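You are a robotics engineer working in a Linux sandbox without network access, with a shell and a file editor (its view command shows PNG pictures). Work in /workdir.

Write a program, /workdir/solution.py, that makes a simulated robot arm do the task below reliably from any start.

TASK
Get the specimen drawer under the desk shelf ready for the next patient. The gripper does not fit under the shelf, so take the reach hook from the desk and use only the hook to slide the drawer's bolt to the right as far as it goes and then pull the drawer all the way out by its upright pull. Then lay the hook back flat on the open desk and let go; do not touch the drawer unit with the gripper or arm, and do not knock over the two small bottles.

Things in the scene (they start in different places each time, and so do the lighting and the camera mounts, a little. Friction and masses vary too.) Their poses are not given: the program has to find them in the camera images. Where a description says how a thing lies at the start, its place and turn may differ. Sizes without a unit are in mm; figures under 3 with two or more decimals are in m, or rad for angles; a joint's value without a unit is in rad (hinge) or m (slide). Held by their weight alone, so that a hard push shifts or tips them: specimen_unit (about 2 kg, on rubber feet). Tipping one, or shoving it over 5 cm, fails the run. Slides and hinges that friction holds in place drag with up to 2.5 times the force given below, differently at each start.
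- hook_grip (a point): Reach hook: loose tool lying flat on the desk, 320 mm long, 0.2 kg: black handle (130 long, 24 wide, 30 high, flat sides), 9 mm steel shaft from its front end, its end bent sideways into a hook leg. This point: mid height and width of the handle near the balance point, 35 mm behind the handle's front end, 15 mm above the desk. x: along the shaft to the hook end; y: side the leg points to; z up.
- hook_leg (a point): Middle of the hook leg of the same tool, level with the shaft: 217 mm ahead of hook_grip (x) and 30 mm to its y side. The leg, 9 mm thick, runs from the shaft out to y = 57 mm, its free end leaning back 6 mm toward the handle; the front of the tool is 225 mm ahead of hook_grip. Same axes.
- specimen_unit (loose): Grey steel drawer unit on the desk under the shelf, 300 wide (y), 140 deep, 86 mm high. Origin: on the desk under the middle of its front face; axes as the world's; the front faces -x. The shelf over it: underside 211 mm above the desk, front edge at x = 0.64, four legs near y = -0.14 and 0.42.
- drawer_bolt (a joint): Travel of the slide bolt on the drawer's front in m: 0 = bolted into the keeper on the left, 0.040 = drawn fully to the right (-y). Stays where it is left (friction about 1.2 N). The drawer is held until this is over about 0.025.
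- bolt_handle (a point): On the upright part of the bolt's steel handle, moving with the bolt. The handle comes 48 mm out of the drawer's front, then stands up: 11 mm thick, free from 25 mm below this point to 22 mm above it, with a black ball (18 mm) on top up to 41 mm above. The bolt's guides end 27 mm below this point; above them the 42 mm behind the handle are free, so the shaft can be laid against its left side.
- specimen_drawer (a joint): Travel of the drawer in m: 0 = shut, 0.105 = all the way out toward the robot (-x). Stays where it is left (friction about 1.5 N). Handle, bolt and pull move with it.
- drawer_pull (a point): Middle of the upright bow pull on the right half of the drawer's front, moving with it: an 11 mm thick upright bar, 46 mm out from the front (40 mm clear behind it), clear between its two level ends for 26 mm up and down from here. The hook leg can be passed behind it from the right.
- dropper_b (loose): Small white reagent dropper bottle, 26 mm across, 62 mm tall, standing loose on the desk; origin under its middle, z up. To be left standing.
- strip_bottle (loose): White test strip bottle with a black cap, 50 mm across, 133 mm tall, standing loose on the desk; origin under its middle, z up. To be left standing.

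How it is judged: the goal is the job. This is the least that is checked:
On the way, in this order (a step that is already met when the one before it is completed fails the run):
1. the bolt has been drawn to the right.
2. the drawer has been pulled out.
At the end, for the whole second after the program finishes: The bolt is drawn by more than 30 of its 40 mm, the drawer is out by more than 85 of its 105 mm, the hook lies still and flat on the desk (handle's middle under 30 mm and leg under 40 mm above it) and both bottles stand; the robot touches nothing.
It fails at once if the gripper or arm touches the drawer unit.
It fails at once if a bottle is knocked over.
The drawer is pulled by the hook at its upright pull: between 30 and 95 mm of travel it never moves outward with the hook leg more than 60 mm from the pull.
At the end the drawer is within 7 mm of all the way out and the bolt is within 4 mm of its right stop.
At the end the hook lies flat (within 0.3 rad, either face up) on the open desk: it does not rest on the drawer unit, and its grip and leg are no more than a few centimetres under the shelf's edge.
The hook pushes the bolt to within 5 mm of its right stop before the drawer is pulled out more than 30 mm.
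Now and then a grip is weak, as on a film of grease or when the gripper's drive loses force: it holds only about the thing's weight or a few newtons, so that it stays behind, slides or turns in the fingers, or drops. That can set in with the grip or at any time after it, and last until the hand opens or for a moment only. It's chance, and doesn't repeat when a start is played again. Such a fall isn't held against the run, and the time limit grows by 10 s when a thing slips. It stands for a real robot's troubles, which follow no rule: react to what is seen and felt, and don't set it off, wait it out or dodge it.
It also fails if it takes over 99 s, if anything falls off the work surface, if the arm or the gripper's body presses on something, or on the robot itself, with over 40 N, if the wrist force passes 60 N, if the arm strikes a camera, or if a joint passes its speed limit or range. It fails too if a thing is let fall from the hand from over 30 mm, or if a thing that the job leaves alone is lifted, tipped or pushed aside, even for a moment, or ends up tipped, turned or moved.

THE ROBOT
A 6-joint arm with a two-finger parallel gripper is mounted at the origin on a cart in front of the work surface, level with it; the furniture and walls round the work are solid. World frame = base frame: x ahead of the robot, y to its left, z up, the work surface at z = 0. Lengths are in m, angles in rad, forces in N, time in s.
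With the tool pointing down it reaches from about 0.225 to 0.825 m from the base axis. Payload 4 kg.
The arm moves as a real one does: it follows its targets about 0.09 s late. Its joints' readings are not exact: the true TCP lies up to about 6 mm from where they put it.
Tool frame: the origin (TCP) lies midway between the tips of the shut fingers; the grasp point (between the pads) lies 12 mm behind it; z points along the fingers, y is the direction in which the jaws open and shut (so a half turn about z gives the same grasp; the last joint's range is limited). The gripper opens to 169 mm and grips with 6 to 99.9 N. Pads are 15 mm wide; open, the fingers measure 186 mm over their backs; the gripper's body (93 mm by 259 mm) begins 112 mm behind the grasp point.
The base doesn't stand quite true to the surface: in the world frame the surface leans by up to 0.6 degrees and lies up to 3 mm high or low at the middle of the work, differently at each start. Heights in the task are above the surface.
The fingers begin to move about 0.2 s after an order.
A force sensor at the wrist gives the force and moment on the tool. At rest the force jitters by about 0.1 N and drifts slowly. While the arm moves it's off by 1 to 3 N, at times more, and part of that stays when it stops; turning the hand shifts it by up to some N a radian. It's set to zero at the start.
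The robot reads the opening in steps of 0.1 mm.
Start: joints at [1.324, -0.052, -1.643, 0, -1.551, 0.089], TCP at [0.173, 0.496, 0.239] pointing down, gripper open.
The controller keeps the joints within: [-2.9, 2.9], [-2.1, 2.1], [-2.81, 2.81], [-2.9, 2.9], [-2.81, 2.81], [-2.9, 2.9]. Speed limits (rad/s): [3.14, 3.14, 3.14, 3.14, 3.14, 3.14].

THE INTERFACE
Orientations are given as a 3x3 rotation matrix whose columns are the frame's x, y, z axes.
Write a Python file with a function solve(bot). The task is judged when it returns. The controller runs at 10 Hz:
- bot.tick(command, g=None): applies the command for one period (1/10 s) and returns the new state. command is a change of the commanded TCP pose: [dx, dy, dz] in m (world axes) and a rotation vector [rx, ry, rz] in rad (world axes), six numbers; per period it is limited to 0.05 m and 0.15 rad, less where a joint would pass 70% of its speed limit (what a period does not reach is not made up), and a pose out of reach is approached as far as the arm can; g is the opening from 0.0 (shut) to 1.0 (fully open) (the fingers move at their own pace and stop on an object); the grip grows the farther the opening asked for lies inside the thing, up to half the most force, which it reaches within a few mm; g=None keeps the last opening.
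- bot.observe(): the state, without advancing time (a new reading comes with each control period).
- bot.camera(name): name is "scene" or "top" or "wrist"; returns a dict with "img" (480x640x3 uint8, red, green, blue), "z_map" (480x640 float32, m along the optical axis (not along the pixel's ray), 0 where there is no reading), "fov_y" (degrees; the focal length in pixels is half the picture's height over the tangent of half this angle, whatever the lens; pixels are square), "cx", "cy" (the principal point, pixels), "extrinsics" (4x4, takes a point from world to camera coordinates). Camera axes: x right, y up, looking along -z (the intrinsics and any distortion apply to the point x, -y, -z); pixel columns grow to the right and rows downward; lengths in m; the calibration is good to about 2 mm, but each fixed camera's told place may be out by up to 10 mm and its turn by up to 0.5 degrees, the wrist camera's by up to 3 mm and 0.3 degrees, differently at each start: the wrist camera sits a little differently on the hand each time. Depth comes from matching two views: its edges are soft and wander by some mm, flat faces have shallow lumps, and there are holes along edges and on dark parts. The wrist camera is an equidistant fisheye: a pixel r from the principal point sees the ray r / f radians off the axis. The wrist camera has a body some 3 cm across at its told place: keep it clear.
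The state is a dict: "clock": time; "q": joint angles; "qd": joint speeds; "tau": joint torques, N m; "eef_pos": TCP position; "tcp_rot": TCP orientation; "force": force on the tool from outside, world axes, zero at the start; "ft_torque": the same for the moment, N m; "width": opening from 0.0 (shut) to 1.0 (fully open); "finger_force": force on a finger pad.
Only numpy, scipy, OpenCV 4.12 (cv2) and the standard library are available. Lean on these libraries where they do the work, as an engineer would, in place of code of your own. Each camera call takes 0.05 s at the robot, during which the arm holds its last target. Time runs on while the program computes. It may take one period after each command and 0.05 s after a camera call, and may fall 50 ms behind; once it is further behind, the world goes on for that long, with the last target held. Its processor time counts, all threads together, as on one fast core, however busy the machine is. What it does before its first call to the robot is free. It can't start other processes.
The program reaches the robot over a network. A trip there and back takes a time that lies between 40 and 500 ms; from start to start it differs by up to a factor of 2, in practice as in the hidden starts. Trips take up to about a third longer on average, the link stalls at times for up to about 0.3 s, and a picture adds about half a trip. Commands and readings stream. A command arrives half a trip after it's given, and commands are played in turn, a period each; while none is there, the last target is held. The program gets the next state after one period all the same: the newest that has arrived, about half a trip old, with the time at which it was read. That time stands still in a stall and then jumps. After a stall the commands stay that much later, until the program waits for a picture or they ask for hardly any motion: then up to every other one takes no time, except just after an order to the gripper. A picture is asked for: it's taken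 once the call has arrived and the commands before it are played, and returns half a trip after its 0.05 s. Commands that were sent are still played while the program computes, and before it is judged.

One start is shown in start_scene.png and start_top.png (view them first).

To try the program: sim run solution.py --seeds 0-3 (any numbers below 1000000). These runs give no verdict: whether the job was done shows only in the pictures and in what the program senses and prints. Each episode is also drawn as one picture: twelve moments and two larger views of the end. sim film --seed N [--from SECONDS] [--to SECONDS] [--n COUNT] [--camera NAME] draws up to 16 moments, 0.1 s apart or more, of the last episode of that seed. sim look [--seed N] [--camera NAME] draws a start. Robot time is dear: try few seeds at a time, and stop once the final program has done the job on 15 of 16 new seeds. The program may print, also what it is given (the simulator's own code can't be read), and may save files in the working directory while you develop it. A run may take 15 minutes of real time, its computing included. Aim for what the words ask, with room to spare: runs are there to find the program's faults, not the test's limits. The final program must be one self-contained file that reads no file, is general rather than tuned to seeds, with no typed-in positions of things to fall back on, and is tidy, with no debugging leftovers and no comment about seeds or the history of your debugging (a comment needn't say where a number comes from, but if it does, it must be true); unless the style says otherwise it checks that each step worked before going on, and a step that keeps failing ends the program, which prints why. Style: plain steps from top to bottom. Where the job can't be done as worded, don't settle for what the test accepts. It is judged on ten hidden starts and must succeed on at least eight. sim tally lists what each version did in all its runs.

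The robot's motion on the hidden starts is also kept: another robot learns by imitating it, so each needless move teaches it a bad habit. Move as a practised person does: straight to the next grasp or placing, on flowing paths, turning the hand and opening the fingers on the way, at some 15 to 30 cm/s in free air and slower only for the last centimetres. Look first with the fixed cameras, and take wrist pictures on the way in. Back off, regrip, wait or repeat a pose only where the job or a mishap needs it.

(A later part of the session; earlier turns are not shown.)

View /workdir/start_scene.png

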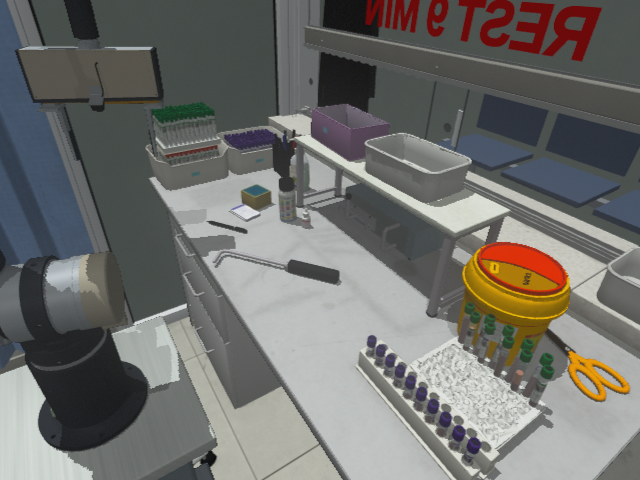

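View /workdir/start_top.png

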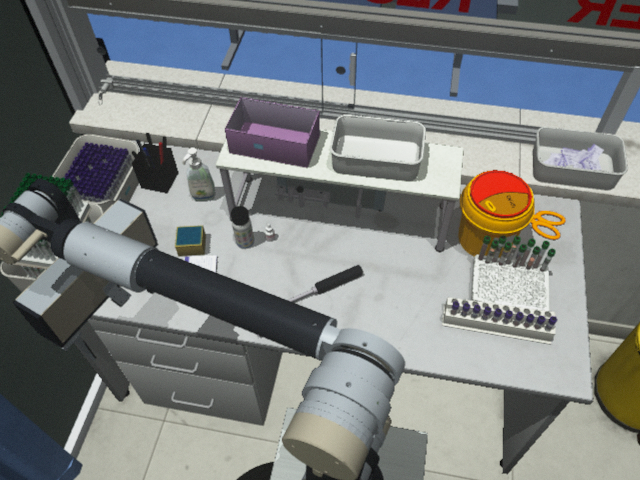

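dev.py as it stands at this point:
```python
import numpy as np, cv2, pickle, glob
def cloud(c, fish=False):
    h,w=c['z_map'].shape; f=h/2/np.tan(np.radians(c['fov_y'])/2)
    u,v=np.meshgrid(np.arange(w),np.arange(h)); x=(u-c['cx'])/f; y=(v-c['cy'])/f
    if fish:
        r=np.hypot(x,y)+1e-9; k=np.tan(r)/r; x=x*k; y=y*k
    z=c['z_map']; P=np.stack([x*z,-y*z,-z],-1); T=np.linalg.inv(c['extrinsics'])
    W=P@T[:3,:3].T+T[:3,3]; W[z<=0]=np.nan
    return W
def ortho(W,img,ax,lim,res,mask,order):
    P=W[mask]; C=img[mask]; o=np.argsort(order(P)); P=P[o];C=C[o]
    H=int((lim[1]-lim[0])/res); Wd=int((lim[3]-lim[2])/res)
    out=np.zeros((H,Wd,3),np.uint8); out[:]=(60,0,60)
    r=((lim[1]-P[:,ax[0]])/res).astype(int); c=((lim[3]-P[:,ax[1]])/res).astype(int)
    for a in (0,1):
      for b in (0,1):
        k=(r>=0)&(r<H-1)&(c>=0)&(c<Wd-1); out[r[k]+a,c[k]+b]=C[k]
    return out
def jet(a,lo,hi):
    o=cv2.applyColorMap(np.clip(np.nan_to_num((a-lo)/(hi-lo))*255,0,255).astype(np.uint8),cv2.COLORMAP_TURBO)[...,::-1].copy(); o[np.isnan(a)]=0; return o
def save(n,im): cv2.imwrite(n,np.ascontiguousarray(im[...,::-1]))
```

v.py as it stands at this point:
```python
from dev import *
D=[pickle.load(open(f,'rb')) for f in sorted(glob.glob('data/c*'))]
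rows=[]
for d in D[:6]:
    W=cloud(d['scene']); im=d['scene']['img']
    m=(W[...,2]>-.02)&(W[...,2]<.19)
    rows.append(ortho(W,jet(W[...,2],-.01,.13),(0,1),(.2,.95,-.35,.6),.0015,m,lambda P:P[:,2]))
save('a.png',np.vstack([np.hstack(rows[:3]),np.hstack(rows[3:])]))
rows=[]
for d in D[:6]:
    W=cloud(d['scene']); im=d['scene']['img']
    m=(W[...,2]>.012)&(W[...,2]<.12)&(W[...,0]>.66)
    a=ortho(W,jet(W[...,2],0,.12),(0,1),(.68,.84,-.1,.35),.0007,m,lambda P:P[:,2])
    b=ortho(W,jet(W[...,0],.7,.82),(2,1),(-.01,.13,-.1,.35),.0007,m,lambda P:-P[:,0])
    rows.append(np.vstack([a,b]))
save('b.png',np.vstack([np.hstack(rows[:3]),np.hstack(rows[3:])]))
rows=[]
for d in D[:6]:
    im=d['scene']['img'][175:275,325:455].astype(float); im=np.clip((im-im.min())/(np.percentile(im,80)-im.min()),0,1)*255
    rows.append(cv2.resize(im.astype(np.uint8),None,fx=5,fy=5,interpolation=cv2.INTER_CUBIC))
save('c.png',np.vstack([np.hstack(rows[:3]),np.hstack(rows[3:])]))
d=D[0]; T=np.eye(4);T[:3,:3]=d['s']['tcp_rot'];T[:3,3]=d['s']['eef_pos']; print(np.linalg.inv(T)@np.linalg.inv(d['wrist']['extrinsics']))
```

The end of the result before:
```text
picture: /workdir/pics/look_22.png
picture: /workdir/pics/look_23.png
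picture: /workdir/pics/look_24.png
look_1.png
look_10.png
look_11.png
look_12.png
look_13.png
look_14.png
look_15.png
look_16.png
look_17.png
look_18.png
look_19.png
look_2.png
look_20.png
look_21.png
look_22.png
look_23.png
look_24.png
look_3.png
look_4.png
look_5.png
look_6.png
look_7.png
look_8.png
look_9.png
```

```bash
cd /workdir; python3 -c "
import cv2,numpy as np
I=[cv2.imread('pics/look_%d.png'%i) for i in range(1,25)];print(I[0].shape)
I=[i[140:380,150:470] for i in I]
cv2.imwrite('a.png',np.vstack([np.hstack(I[k:k+6]) for k in range(0,24,6)]))"
```

View /workdir/a.png

```text
(480, 640, 3)
```

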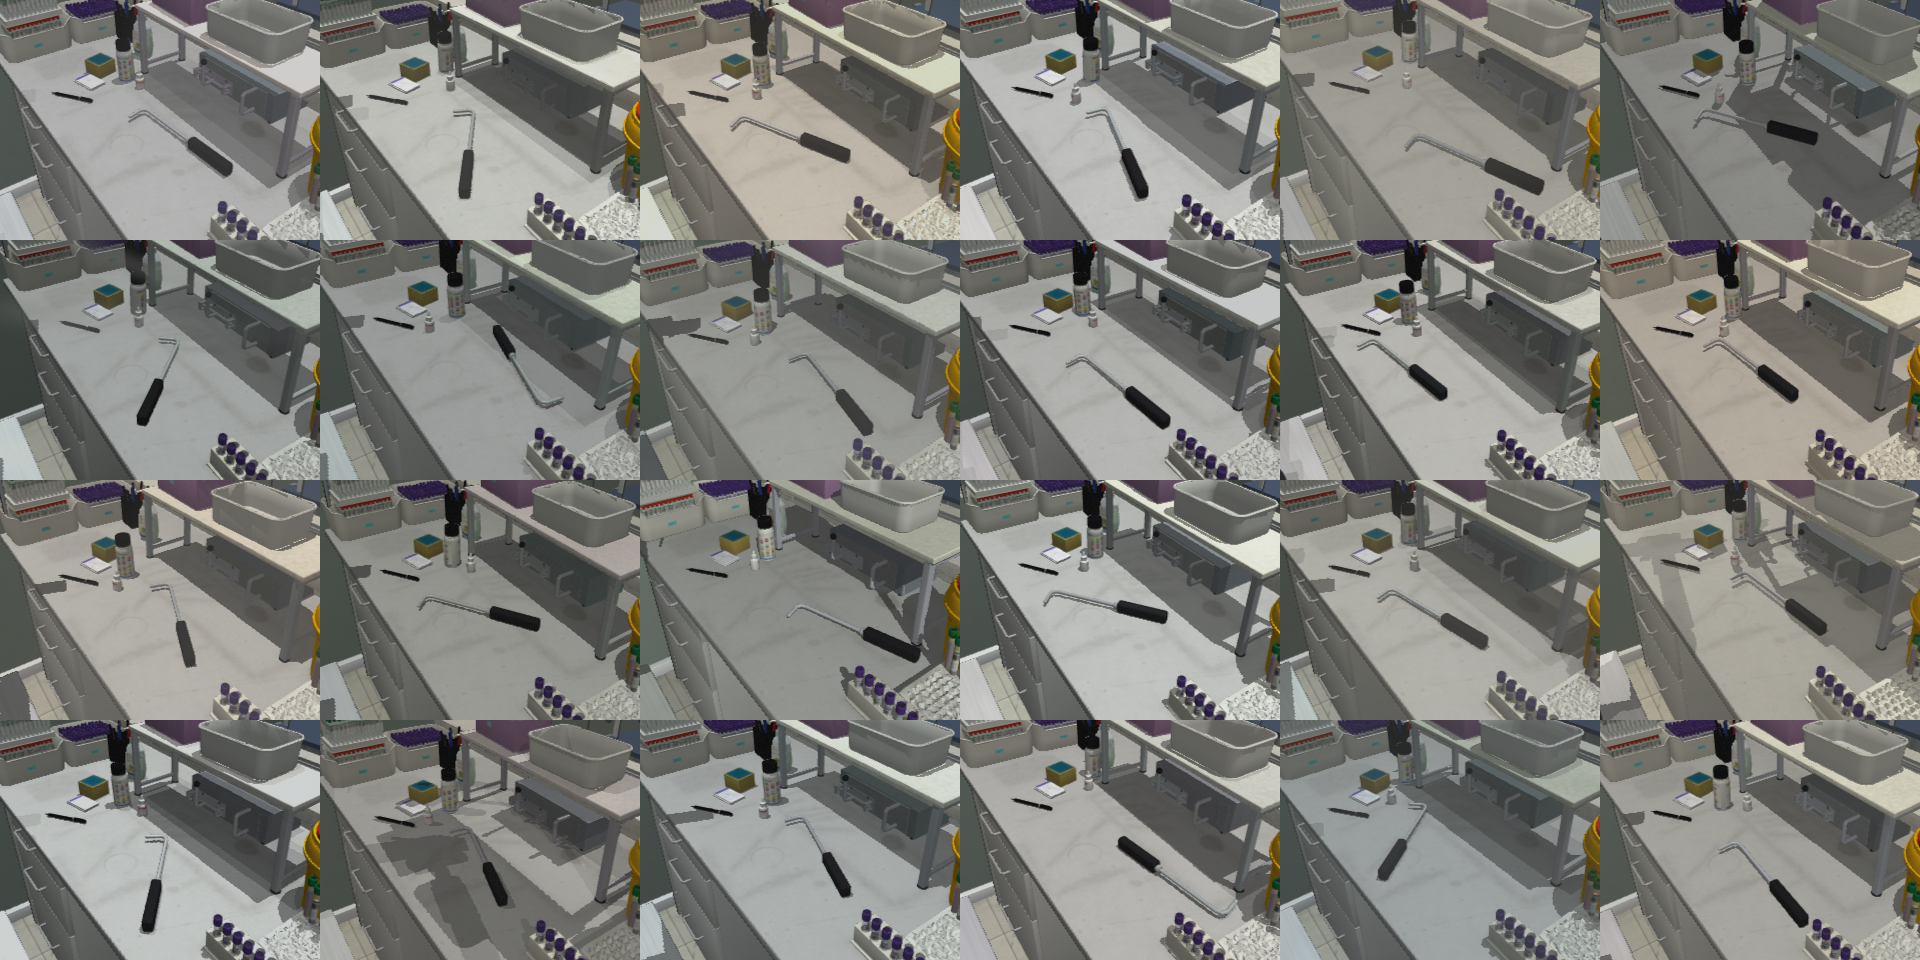

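```bash
cd /workdir; rm pics/*; cat > ex.py <<'E'
import numpy as np, cv2, pickle, os
from scipy.spatial.transform import Rotation as Rot
from scipy.interpolate import CubicSpline
def cloud(c, fish=False):
    h,w=c['z_map'].shape; f=h/2/np.tan(np.radians(c['fov_y'])/2)
    u,v=np.meshgrid(np.arange(w),np.arange(h)); x=(u-c['cx'])/f; y=(v-c['cy'])/f
    if fish:
        r=np.hypot(x,y)+1e-9; k=np.tan(r)/r; x=x*k; y=y*k
    z=c['z_map']; P=np.stack([x*z,-y*z,-z],-1); T=np.linalg.inv(c['extrinsics'])
    W=P@T[:3,:3].T+T[:3,3]; W[z<=0]=np.nan
    return W
def rough(c,fish=False):
    W=cloud(c,fish); x,y,z=W.transpose(2,0,1)
    m=(x>.32)&(x<.7)&(y>-.12)&(y<.3)&(abs(z)<.025); P=W[m][::7]
    for t in (.02,.008,.005,.005):
        A=np.c_[P[:,:2],np.ones(len(P))]; k=np.linalg.lstsq(A,P[:,2],rcond=None)[0]; P=P[abs(A@k-P[:,2])<t]
    h=z-(k[0]*x+k[1]*y+k[2]); g=c['img'].max(2)
    dark=(g<.55*np.median(g[m]))&(h>.012)&(h<.04)&(x>.25)&(x<.68)&(y>-.16)&(y<.33)
    n,L,st,_=cv2.connectedComponentsWithStats(cv2.dilate(dark.astype(np.uint8),np.ones((5,5))))
    Q=W[(L==1+np.argmax(st[1:,4]))&dark][:,:2]; c0=Q.mean(0); a=np.linalg.svd(Q-c0,full_matrices=False)[2][0]
    s=(Q-c0)@a; c0=c0+a*np.percentile(s,[1,99]).mean()
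    R=W[(h>.008)&(h<.03)][:,:2]-c0; s=R@a; t=R@[-a[1],a[0]]
    if ((s>.08)&(s<.24)&(abs(t)<.025)).sum()<((-s>.08)&(-s<.24)&(abs(t)<.025)).sum(): a=-a
    p=c0+.03*a
    return p,np.arctan2(a[1],a[0]),k
DOWN=np.diag([1.,-1,-1])
def R(hd,tilt=0): return Rot.from_rotvec([0,-tilt,0])*Rot.from_rotvec([0,0,hd])*Rot.from_matrix(DOWN)
def solve(bot):
    log=[];pics={}
    s=bot.observe(); cur=np.r_[s['eef_pos'],np.arctan2(s['tcp_rot'][1,0],s['tcp_rot'][0,0]),0]; rot=[Rot.from_matrix(s['tcp_rot'])]
    def tick(p,g=None):
        r=R(p[3],p[4]); s=bot.tick(np.r_[p[:3]-cur[:3],(r*rot[0].inv()).as_rotvec()],g); cur[:]=p; rot[0]=r; log.append((p.copy(),s)); return s
    def move(p,T,g=None):
        a=cur.copy(); n=int(T*10)
        for i in range(1,n+1): tick(a+(np.array(p)-a)*(1-np.cos(np.pi*i/n))/2,g)
    def pic(n,cam='wrist'):
        pics[n]=bot.camera(cam); pics[n]['s']=bot.observe(); print(n,bot.observe()['clock'],cur.round(4),bot.observe()['eef_pos'].round(4))
    pic('scene','scene'); p,hd,k=rough(pics['scene']); print(p,hd)
    lh=np.clip(abs(hd),1.0,1.4)*np.sign(hd)
    mid=p+.05*np.array([np.cos(hd),np.sin(hd)])
    move([.44,mid[1],.16,lh,.35],2.5 if hd>0 else 3.5); pic('look')
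    p,hd,k=rough(pics['look'],True); print(p,hd,k); z0=k@[*p,1]
    move([*(p-[.03,0]),z0+.05,hd,0],1.8,.4); pic('hover')
    if p[0]<.5:
        move([*p,z0+.04,hd,0],.6); move([*p,z0+.006,hd,0],.8); pic('pre')
        for i in range(12): tick(cur.copy(),0.0)
        pic('grasp'); move([p[0]-.01,p[1],z0+.05,hd,0],.8); pic('lift')
        move([.44,.1,z0+.06,0,0],2.5); pic('front'); pic('front_s','scene'); pic('front_t','top')
    pickle.dump((pics,log),open('data/e%d.pkl'%os.getpid(),'wb')); print(os.getpid())
E
python3 -c "
from ex import *;import glob
for f in sorted(glob.glob('data/c*')): print(rough(pickle.load(open(f,'rb'))['scene']))"
sim run ex.py --seeds 0,2,13,20
```

```text
(array([0.49329389, 0.10189338]), np.float64(1.0868381675644443), array([-0.00333864,  0.00538968, -0.00067174]))
(array([0.42251714, 0.03717905]), np.float64(0.37262640925717894), array([ 0.00101518,  0.01319995, -0.00323958]))
(array([0.46194007, 0.05660291]), np.float64(0.8677081701604887), array([ 0.01219969, -0.00065561, -0.01189836]))
(array([0.4392264 , 0.04327598]), np.float64(1.1590936593336787), array([-0.00450494,  0.01319295,  0.00832273]))
(array([0.51073136, 0.02973216]), np.float64(2.113672579972464), array([-0.01041039, -0.00283979,  0.00920276]))
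(array([0.50828969, 0.1020968 ]), np.float64(2.182241369691586), array([-0.00275722,  0.00570791, -0.00109427]))
seed 0: ran (16.18 s, 0.13 s of it while the program computed)
  peaks (forces smoothed over 0.04 s; joint_speed as a share of its limit): {'wrist_N': 3.3, 'joint_speed': 0.27}
  printed:
    scene 0.325 [0.1717 0.4958 0.2359 1.2347 0.    ] [0.1716 0.4958 0.2359]
    [0.4392264  0.04327598] 1.1590936593336787
    look 3.4 [0.44   0.0891 0.16   1.1591 0.35  ] [0.4411 0.0884 0.1631]
    [0.44484131 0.0569635 ] 1.2114099709018544 [0.00369302 0.00454082 0.00782044]
    hover 5.825 [0.4148 0.057  0.0597 1.2114 0.    ] [0.4164 0.0567 0.0625]
    pre 7.7333 [0.4448 0.057  0.0157 1.2114 0.    ] [0.4462 0.0573 0.0184]
    grasp 9.45 [0.4448 0.057  0.0157 1.2114 0.    ] [0.4462 0.057  0.0184]
    lift 10.75 [0.4348 0.057  0.0597 1.2114 0.    ] [0.436  0.0568 0.0623]
    front 13.8167 [0.44   0.1    0.0697 0.     0.    ] [0.4413 0.0998 0.0725]
    front_s 14.2833 [0.44   0.1    0.0697 0.     0.    ] [0.4413 0.0998 0.0723]
    front_t 14.7583 [0.44   0.1    0.0697 0.     0.    ] [0.4413 0.0998 0.0723]
    1286
seed 2: ran (14.87 s, 0.05 s of it while the program computed)
  peaks (forces smoothed over 0.04 s; joint_speed as a share of its limit): {'wrist_N': 2.87, 'joint_speed': 0.24}
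  printed:
    scene 0.275 [0.1718 0.4966 0.2383 1.2349 0.    ] [0.1718 0.4966 0.2383]
    [0.42251714 0.03717905] 0.37262640925717894
    look 3.175 [0.44   0.0554 0.16   1.     0.35  ] [0.4409 0.0538 0.1607]
    [0.4311143 0.0357541] 0.3765976622859553 [ 0.01181761  0.00429443 -0.00466622]
    hover 5.4 [0.4011 0.0358 0.0506 0.3766 0.    ] [0.4031 0.0352 0.0508]
    pre 7.1667 [0.4311 0.0358 0.0066 0.3766 0.    ] [0.4323 0.035  0.0068]
    grasp 8.775 [0.4311 0.0358 0.0066 0.3766 0.    ] [0.4323 0.0349 0.0068]
    lift 9.95 [0.4211 0.0358 0.0506 0.3766 0.    ] [0.4222 0.0348 0.0507]
    front 12.8083 [0.44   0.1    0.0606 0.     0.    ] [0.4412 0.099  0.0608]
    front_s 13.075 [0.44   0.1    0.0606 0.     0.    ] [0.4412 0.099  0.0608]
    front_t 13.4833 [0.44   0.1    0.0606 0.     0.    ] [0.4411 0.099  0.0608]
    1289
seed 13: stopped at 6.12 s: the arm or the gripper's body pressed on something with over 40 N (gripper body/arm wrist3 on desk_shelf_c0) (6.12 s, 0.13 s of it while the program computed)
  peaks (forces smoothed over 0.04 s; joint_speed as a share of its limit): {'wrist_N': 36.83, 'joint_speed': 0.27}
  printed:
    scene 0.325 [0.1709 0.4961 0.2372 1.2369 0.    ] [0.1709 0.4961 0.2372]
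    [0.59496141 0.13565318] -1.90535926854824
    look 4.4167 [ 0.44    0.0884  0.16   -1.4     0.35  ] [0.4421 0.0881 0.1614]
    [0.59541017 0.13216458] -1.8392338716474197 [-0.00081981 -0.00094276  0.00742112]
seed 20: stopped at 4.98 s: the arm or the gripper's body pressed on something with over 40 N (gripper body/arm wrist3 on desk_shelf_c0) (4.98 s, 0.07 s of it while the program computed)
  peaks (forces smoothed over 0.04 s; joint_speed as a share of its limit): {'wrist_N': 41.65, 'joint_speed': 0.36}
  printed:
    scene 0.275 [0.1723 0.4956 0.2359 1.2335 0.    ] [0.1723 0.4956 0.2359]
    [ 0.57006717 -0.08482028] 1.799383200183926
    look 3.35 [ 0.44   -0.0361  0.16    1.4     0.35  ] [ 0.4393 -0.0365  0.1617]
    [ 0.57694217 -0.08176382] 1.8738413892871897 [ 0.0121776  -0.01299697 -0.00011944]
seed 0 drawn, picture: /workdir/pics/film_10_0.png
seed 2 drawn, picture: /workdir/pics/film_10_2.png
seed 13 drawn, picture: /workdir/pics/film_10_13.png
seed 20 drawn, picture: /workdir/pics/film_10_20.png
4 run
```

View /workdir/pics/film_10_13.png

```bash
cd /workdir; cat > v.py <<'E'
from dev import *
rows=[]
for f in sorted(glob.glob('data/e*')):
    p,log=pickle.load(open(f,'rb'))
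    rows.append(np.hstack([p[n]['img'] for n in ('look','hover','front')]))
W=[cloud(p[n],True) for n in ('look','hover','front')]
rows.append(np.hstack([jet(w[...,2],-.01,.11) for w in W]))
save('a.png',np.vstack(rows))
save('b.png',np.hstack([p['front_s']['img'],p['front_t']['img'],p['grasp']['img']]))
np.set_printoptions(precision=4,suppress=True,linewidth=200)
for c,s in log[::2]: print(round(s['clock'],2),c,s['eef_pos'],s['force'].round(1),s['ft_torque'].round(2),round(s['width']*169,1),round(s['finger_force'],1))
E
python3 v.py
```

View /workdir/a.png

View /workdir/b.png

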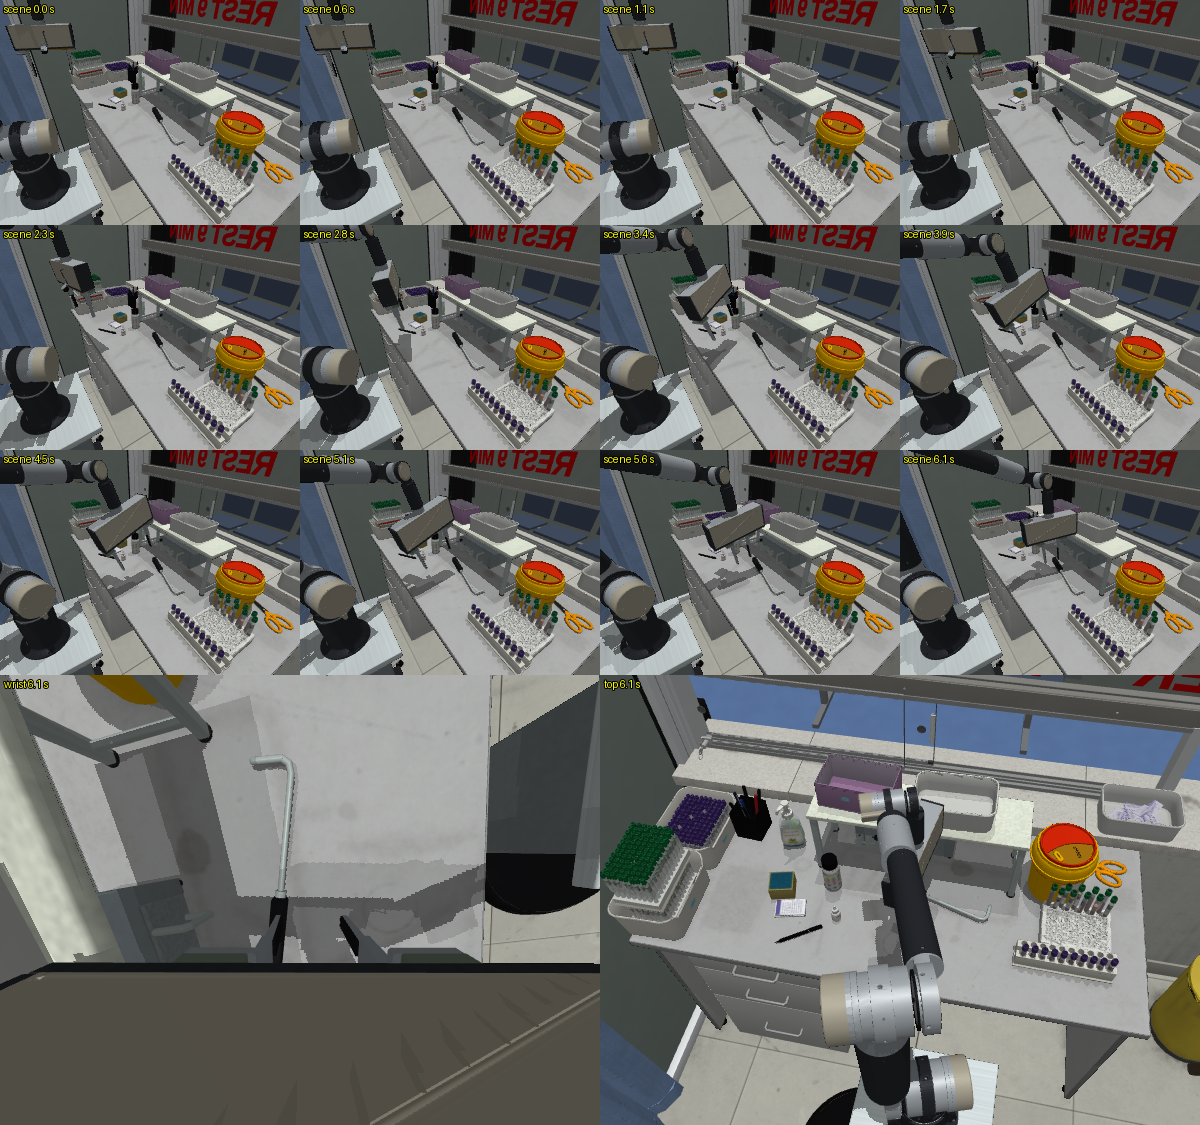

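```text
0.42 [0.1729 0.4949 0.238  1.234  0.0014] [0.1718 0.4967 0.2383] [ 0.1 -0.  -0.1] [-0.  0. -0.] 169.0 0.0
0.62 [0.1812 0.4811 0.2355 1.2267 0.0123] [0.1721 0.4966 0.2388] [-0.2  0.3 -0.4] [0.01 0.03 0.  ] 169.0 0.0
0.82 [0.1974 0.4545 0.2308 1.2125 0.0334] [0.1767 0.4877 0.2383] [0.  0.4 0.9] [0.03 0.03 0.  ] 169.0 0.0
0.97 [0.2204 0.4166 0.2241 1.1923 0.0635] [0.1878 0.4703 0.2346] [-0.5  1.   1.2] [0.07 0.08 0.01] 169.0 0.0
1.23 [0.2488 0.3699 0.2158 1.1675 0.1005] [0.2123 0.4312 0.2278] [-0.8 -0.5  0.4] [ 0.01  0.1  -0.01] 169.0 0.0
1.39 [0.2808 0.3173 0.2065 1.1395 0.1422] [0.2321 0.3984 0.2218] [-0.1 -0.2 -0.8] [ 0.05  0.17 -0.  ] 169.0 0.0
1.62 [0.3143 0.2621 0.1967 1.1101 0.186 ] [0.2656 0.3413 0.212 ] [ 0.3 -0.1 -0.7] [-0.01  0.23  0.01] 169.0 0.0
1.81 [0.3473 0.2078 0.187  1.0812 0.2291] [0.2972 0.2896 0.2028] [ 0.4  0.5 -0.9] [0.02 0.29 0.  ] 169.0 0.0
2.02 [0.3778 0.1578 0.1782 1.0545 0.2688] [0.3334 0.2302 0.1922] [-0.6  0.8 -0.2] [0.   0.36 0.  ] 169.0 0.0
2.23 [0.4037 0.1152 0.1706 1.0318 0.3026] [0.3649 0.1781 0.1829] [-0.1  0.6 -0.5] [-0.01  0.39 -0.01] 169.0 0.0
2.42 [0.4234 0.0827 0.1648 1.0145 0.3284] [0.3938 0.1302 0.175 ] [-0.4  0.8  0.4] [-0.    0.47  0.  ] 169.0 0.0
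2.6 [0.4358 0.0623 0.1612 1.0037 0.3445] [0.4136 0.0966 0.169 ] [ 0.4 -0.8  0.2] [-0.06  0.5  -0.01] 169.0 0.0
2.81 [0.44   0.0554 0.16   1.     0.35  ] [0.4306 0.0683 0.1646] [-0.4 -1.  -0.7] [-0.05  0.54 -0.02] 169.0 0.0
3.37 [0.4388 0.0548 0.1567 0.9812 0.3394] [0.4411 0.0541 0.1604] [ 0.1 -0.2  0.2] [-0.01  0.58  0.01] 169.0 0.0
3.56 [0.4355 0.0531 0.1472 0.9271 0.3091] [0.4405 0.0547 0.1583] [ 0.1 -0.2  0.2] [-0.    0.58 -0.  ] 168.1 0.0
3.77 [0.4303 0.0505 0.1326 0.8441 0.2625] [0.437  0.0537 0.1491] [-0.6  0.3  0.2] [ 0.01  0.54 -0.  ] 123.0 0.0
3.98 [0.4239 0.0473 0.1148 0.7424 0.2054] [0.4328 0.0506 0.1368] [0.1 0.3 0.3] [-0.    0.45  0.  ] 73.2 0.0
4.16 [0.4172 0.0439 0.0958 0.6342 0.1446] [0.4275 0.0476 0.1216] [-1.2  0.1  0.6] [0.01 0.38 0.  ] 67.7 0.0
4.38 [0.4108 0.0407 0.0779 0.5324 0.0875] [0.4202 0.0439 0.1013] [-0.8 -0.3  0.2] [0.   0.28 0.01] 67.6 0.0
4.58 [0.4057 0.0381 0.0634 0.4495 0.0409] [0.4141 0.0404 0.084 ] [0.1 0.1 0.6] [-0.02  0.17 -0.  ] 67.6 0.0
4.73 [0.4023 0.0363 0.0539 0.3954 0.0106] [0.4096 0.0381 0.0715] [ 0.5 -0.4  0.5] [-0.02  0.12  0.01] 67.6 0.0
4.94 [0.4011 0.0358 0.0506 0.3766 0.    ] [0.4052 0.0357 0.0589] [ 0.3 -0.1 -1.2] [ 0.02  0.02 -0.01] 67.6 0.0
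5.59 [0.4086 0.0358 0.0481 0.3766 0.    ] [0.4027 0.035  0.0508] [-0.4 -0.1  0.1] [-0.01  0.   -0.01] 67.6 0.0
5.8 [0.4236 0.0358 0.0431 0.3766 0.    ] [0.4051 0.0346 0.0493] [-0.4 -0.2 -0.1] [ 0.    0.04 -0.01] 67.6 0.0
5.97 [0.4311 0.0358 0.0406 0.3766 0.    ] [0.4166 0.0348 0.046 ] [-0.8  0.   0. ] [-0.  0. -0.] 67.6 0.0
6.19 [0.4311 0.0358 0.0356 0.3766 0.    ] [0.4307 0.0347 0.0413] [ 0.1 -0.2 -0. ] [ 0.   -0.05 -0.01] 67.6 0.0
6.41 [0.4311 0.0358 0.0236 0.3766 0.    ] [0.4336 0.0346 0.0391] [-0.4 -0.5 -0.1] [-0.01  0.01 -0.  ] 67.6 0.0
6.61 [0.4311 0.0358 0.0116 0.3766 0.    ] [0.4339 0.0351 0.0291] [-0.2 -0.8 -0.5] [-0.02  0.   -0.01] 67.6 0.0
6.81 [0.4311 0.0358 0.0066 0.3766 0.    ] [0.4326 0.035  0.0155] [ 0.7 -0.2  0.4] [-0.01 -0.   -0.01] 67.6 0.0
7.39 [0.4311 0.0358 0.0066 0.3766 0.    ] [0.4323 0.035  0.0068] [-0.4 -0.2  0.2] [0.   0.   0.01] 67.6 0.0
7.55 [0.4311 0.0358 0.0066 0.3766 0.    ] [0.4323 0.035  0.0068] [-0.2 -0.2  0.2] [-0.  0.  0.] 67.6 0.0
7.79 [0.4311 0.0358 0.0066 0.3766 0.    ] [0.4323 0.035  0.0068] [-0.3 -0.1  0.2] [ 0.01 -0.    0.  ] 25.7 0.0
7.99 [0.4311 0.0358 0.0066 0.3766 0.    ] [0.4323 0.0349 0.0068] [-0.3 -0.5  0.4] [-0.04 -0.02 -0.01] 23.6 49.9
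8.14 [0.4311 0.0358 0.0066 0.3766 0.    ] [0.4323 0.0349 0.0068] [-0.2 -0.4  0.6] [-0.04 -0.02 -0.01] 23.6 49.9
8.39 [0.4311 0.0358 0.0066 0.3766 0.    ] [0.4323 0.0349 0.0068] [-0.1 -0.5  0.5] [-0.04 -0.01 -0.01] 23.6 49.9
8.97 [0.4296 0.0358 0.013  0.3766 0.    ] [0.4323 0.0349 0.0068] [-0.2 -0.5  0.5] [-0.04 -0.01 -0.  ] 23.6 49.9
9.18 [0.4261 0.0358 0.0286 0.3766 0.    ] [0.4306 0.0346 0.0091] [ 0.3 -0.3 -3. ] [ 0.03 -0.1  -0.01] 23.6 49.9
9.38 [0.4226 0.0358 0.0441 0.3766 0.    ] [0.4262 0.0341 0.0214] [-0.5 -0.3 -2.4] [ 0.03 -0.07 -0.01] 23.6 49.9
9.53 [0.4211 0.0358 0.0506 0.3766 0.    ] [0.4249 0.0345 0.0345] [-0.4 -0.8 -2.5] [ 0.03 -0.07 -0.01] 23.6 49.9
10.12 [0.4214 0.0368 0.0507 0.3707 0.    ] [0.4222 0.0348 0.0507] [-0.1 -0.3 -2.3] [ 0.03 -0.07 -0.01] 23.6 49.9
10.35 [0.4223 0.0397 0.0512 0.3533 0.    ] [0.4225 0.0354 0.0511] [-0.3 -0.3 -2.6] [ 0.02 -0.06  0.  ] 23.6 49.9
10.54 [0.4237 0.0445 0.0519 0.3256 0.    ] [0.4233 0.0375 0.0519] [-0.2 -0.3 -2.4] [ 0.02 -0.07 -0.  ] 23.6 49.9
10.74 [0.4255 0.0507 0.0529 0.2892 0.    ] [0.4243 0.0414 0.0521] [-0.  -0.2 -2.4] [ 0.03 -0.06  0.  ] 23.6 49.9
10.95 [0.4276 0.058  0.054  0.2465 0.    ] [0.426  0.0472 0.0528] [ 0.  -0.6 -2.1] [ 0.03 -0.07  0.01] 23.6 49.9
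11.14 [0.43   0.0659 0.0553 0.2001 0.    ] [0.4278 0.0535 0.0537] [-0.4 -0.2 -2.5] [ 0.02 -0.08  0.01] 23.6 49.9
11.34 [0.4323 0.0739 0.0565 0.153  0.    ] [0.43   0.0611 0.0549] [-0.4 -0.4 -2.6] [ 0.02 -0.06 -0.01] 23.6 49.9
11.54 [0.4346 0.0816 0.0577 0.1081 0.    ] [0.4324 0.0691 0.0561] [-0.1 -0.6 -2.1] [ 0.02 -0.08 -0.  ] 23.6 49.9
11.69 [0.4366 0.0884 0.0588 0.0683 0.    ] [0.4341 0.0747 0.057 ] [-0.3 -0.5 -2.4] [ 0.01 -0.06  0.  ] 23.6 49.9
11.94 [0.4382 0.0939 0.0596 0.036  0.    ] [0.4368 0.0838 0.0585] [ 0.1 -0.5 -1.9] [ 0.01 -0.08  0.  ] 23.6 49.9
12.13 [0.4393 0.0977 0.0602 0.0132 0.    ] [0.4386 0.0898 0.0594] [ 0.  -0.  -2.8] [ 0.02 -0.09 -0.  ] 23.6 49.9
12.32 [0.4399 0.0997 0.0605 0.0015 0.    ] [0.4399 0.0942 0.0601] [-0.1 -0.3 -2.1] [ 0.03 -0.08 -0.01] 23.6 49.9
```

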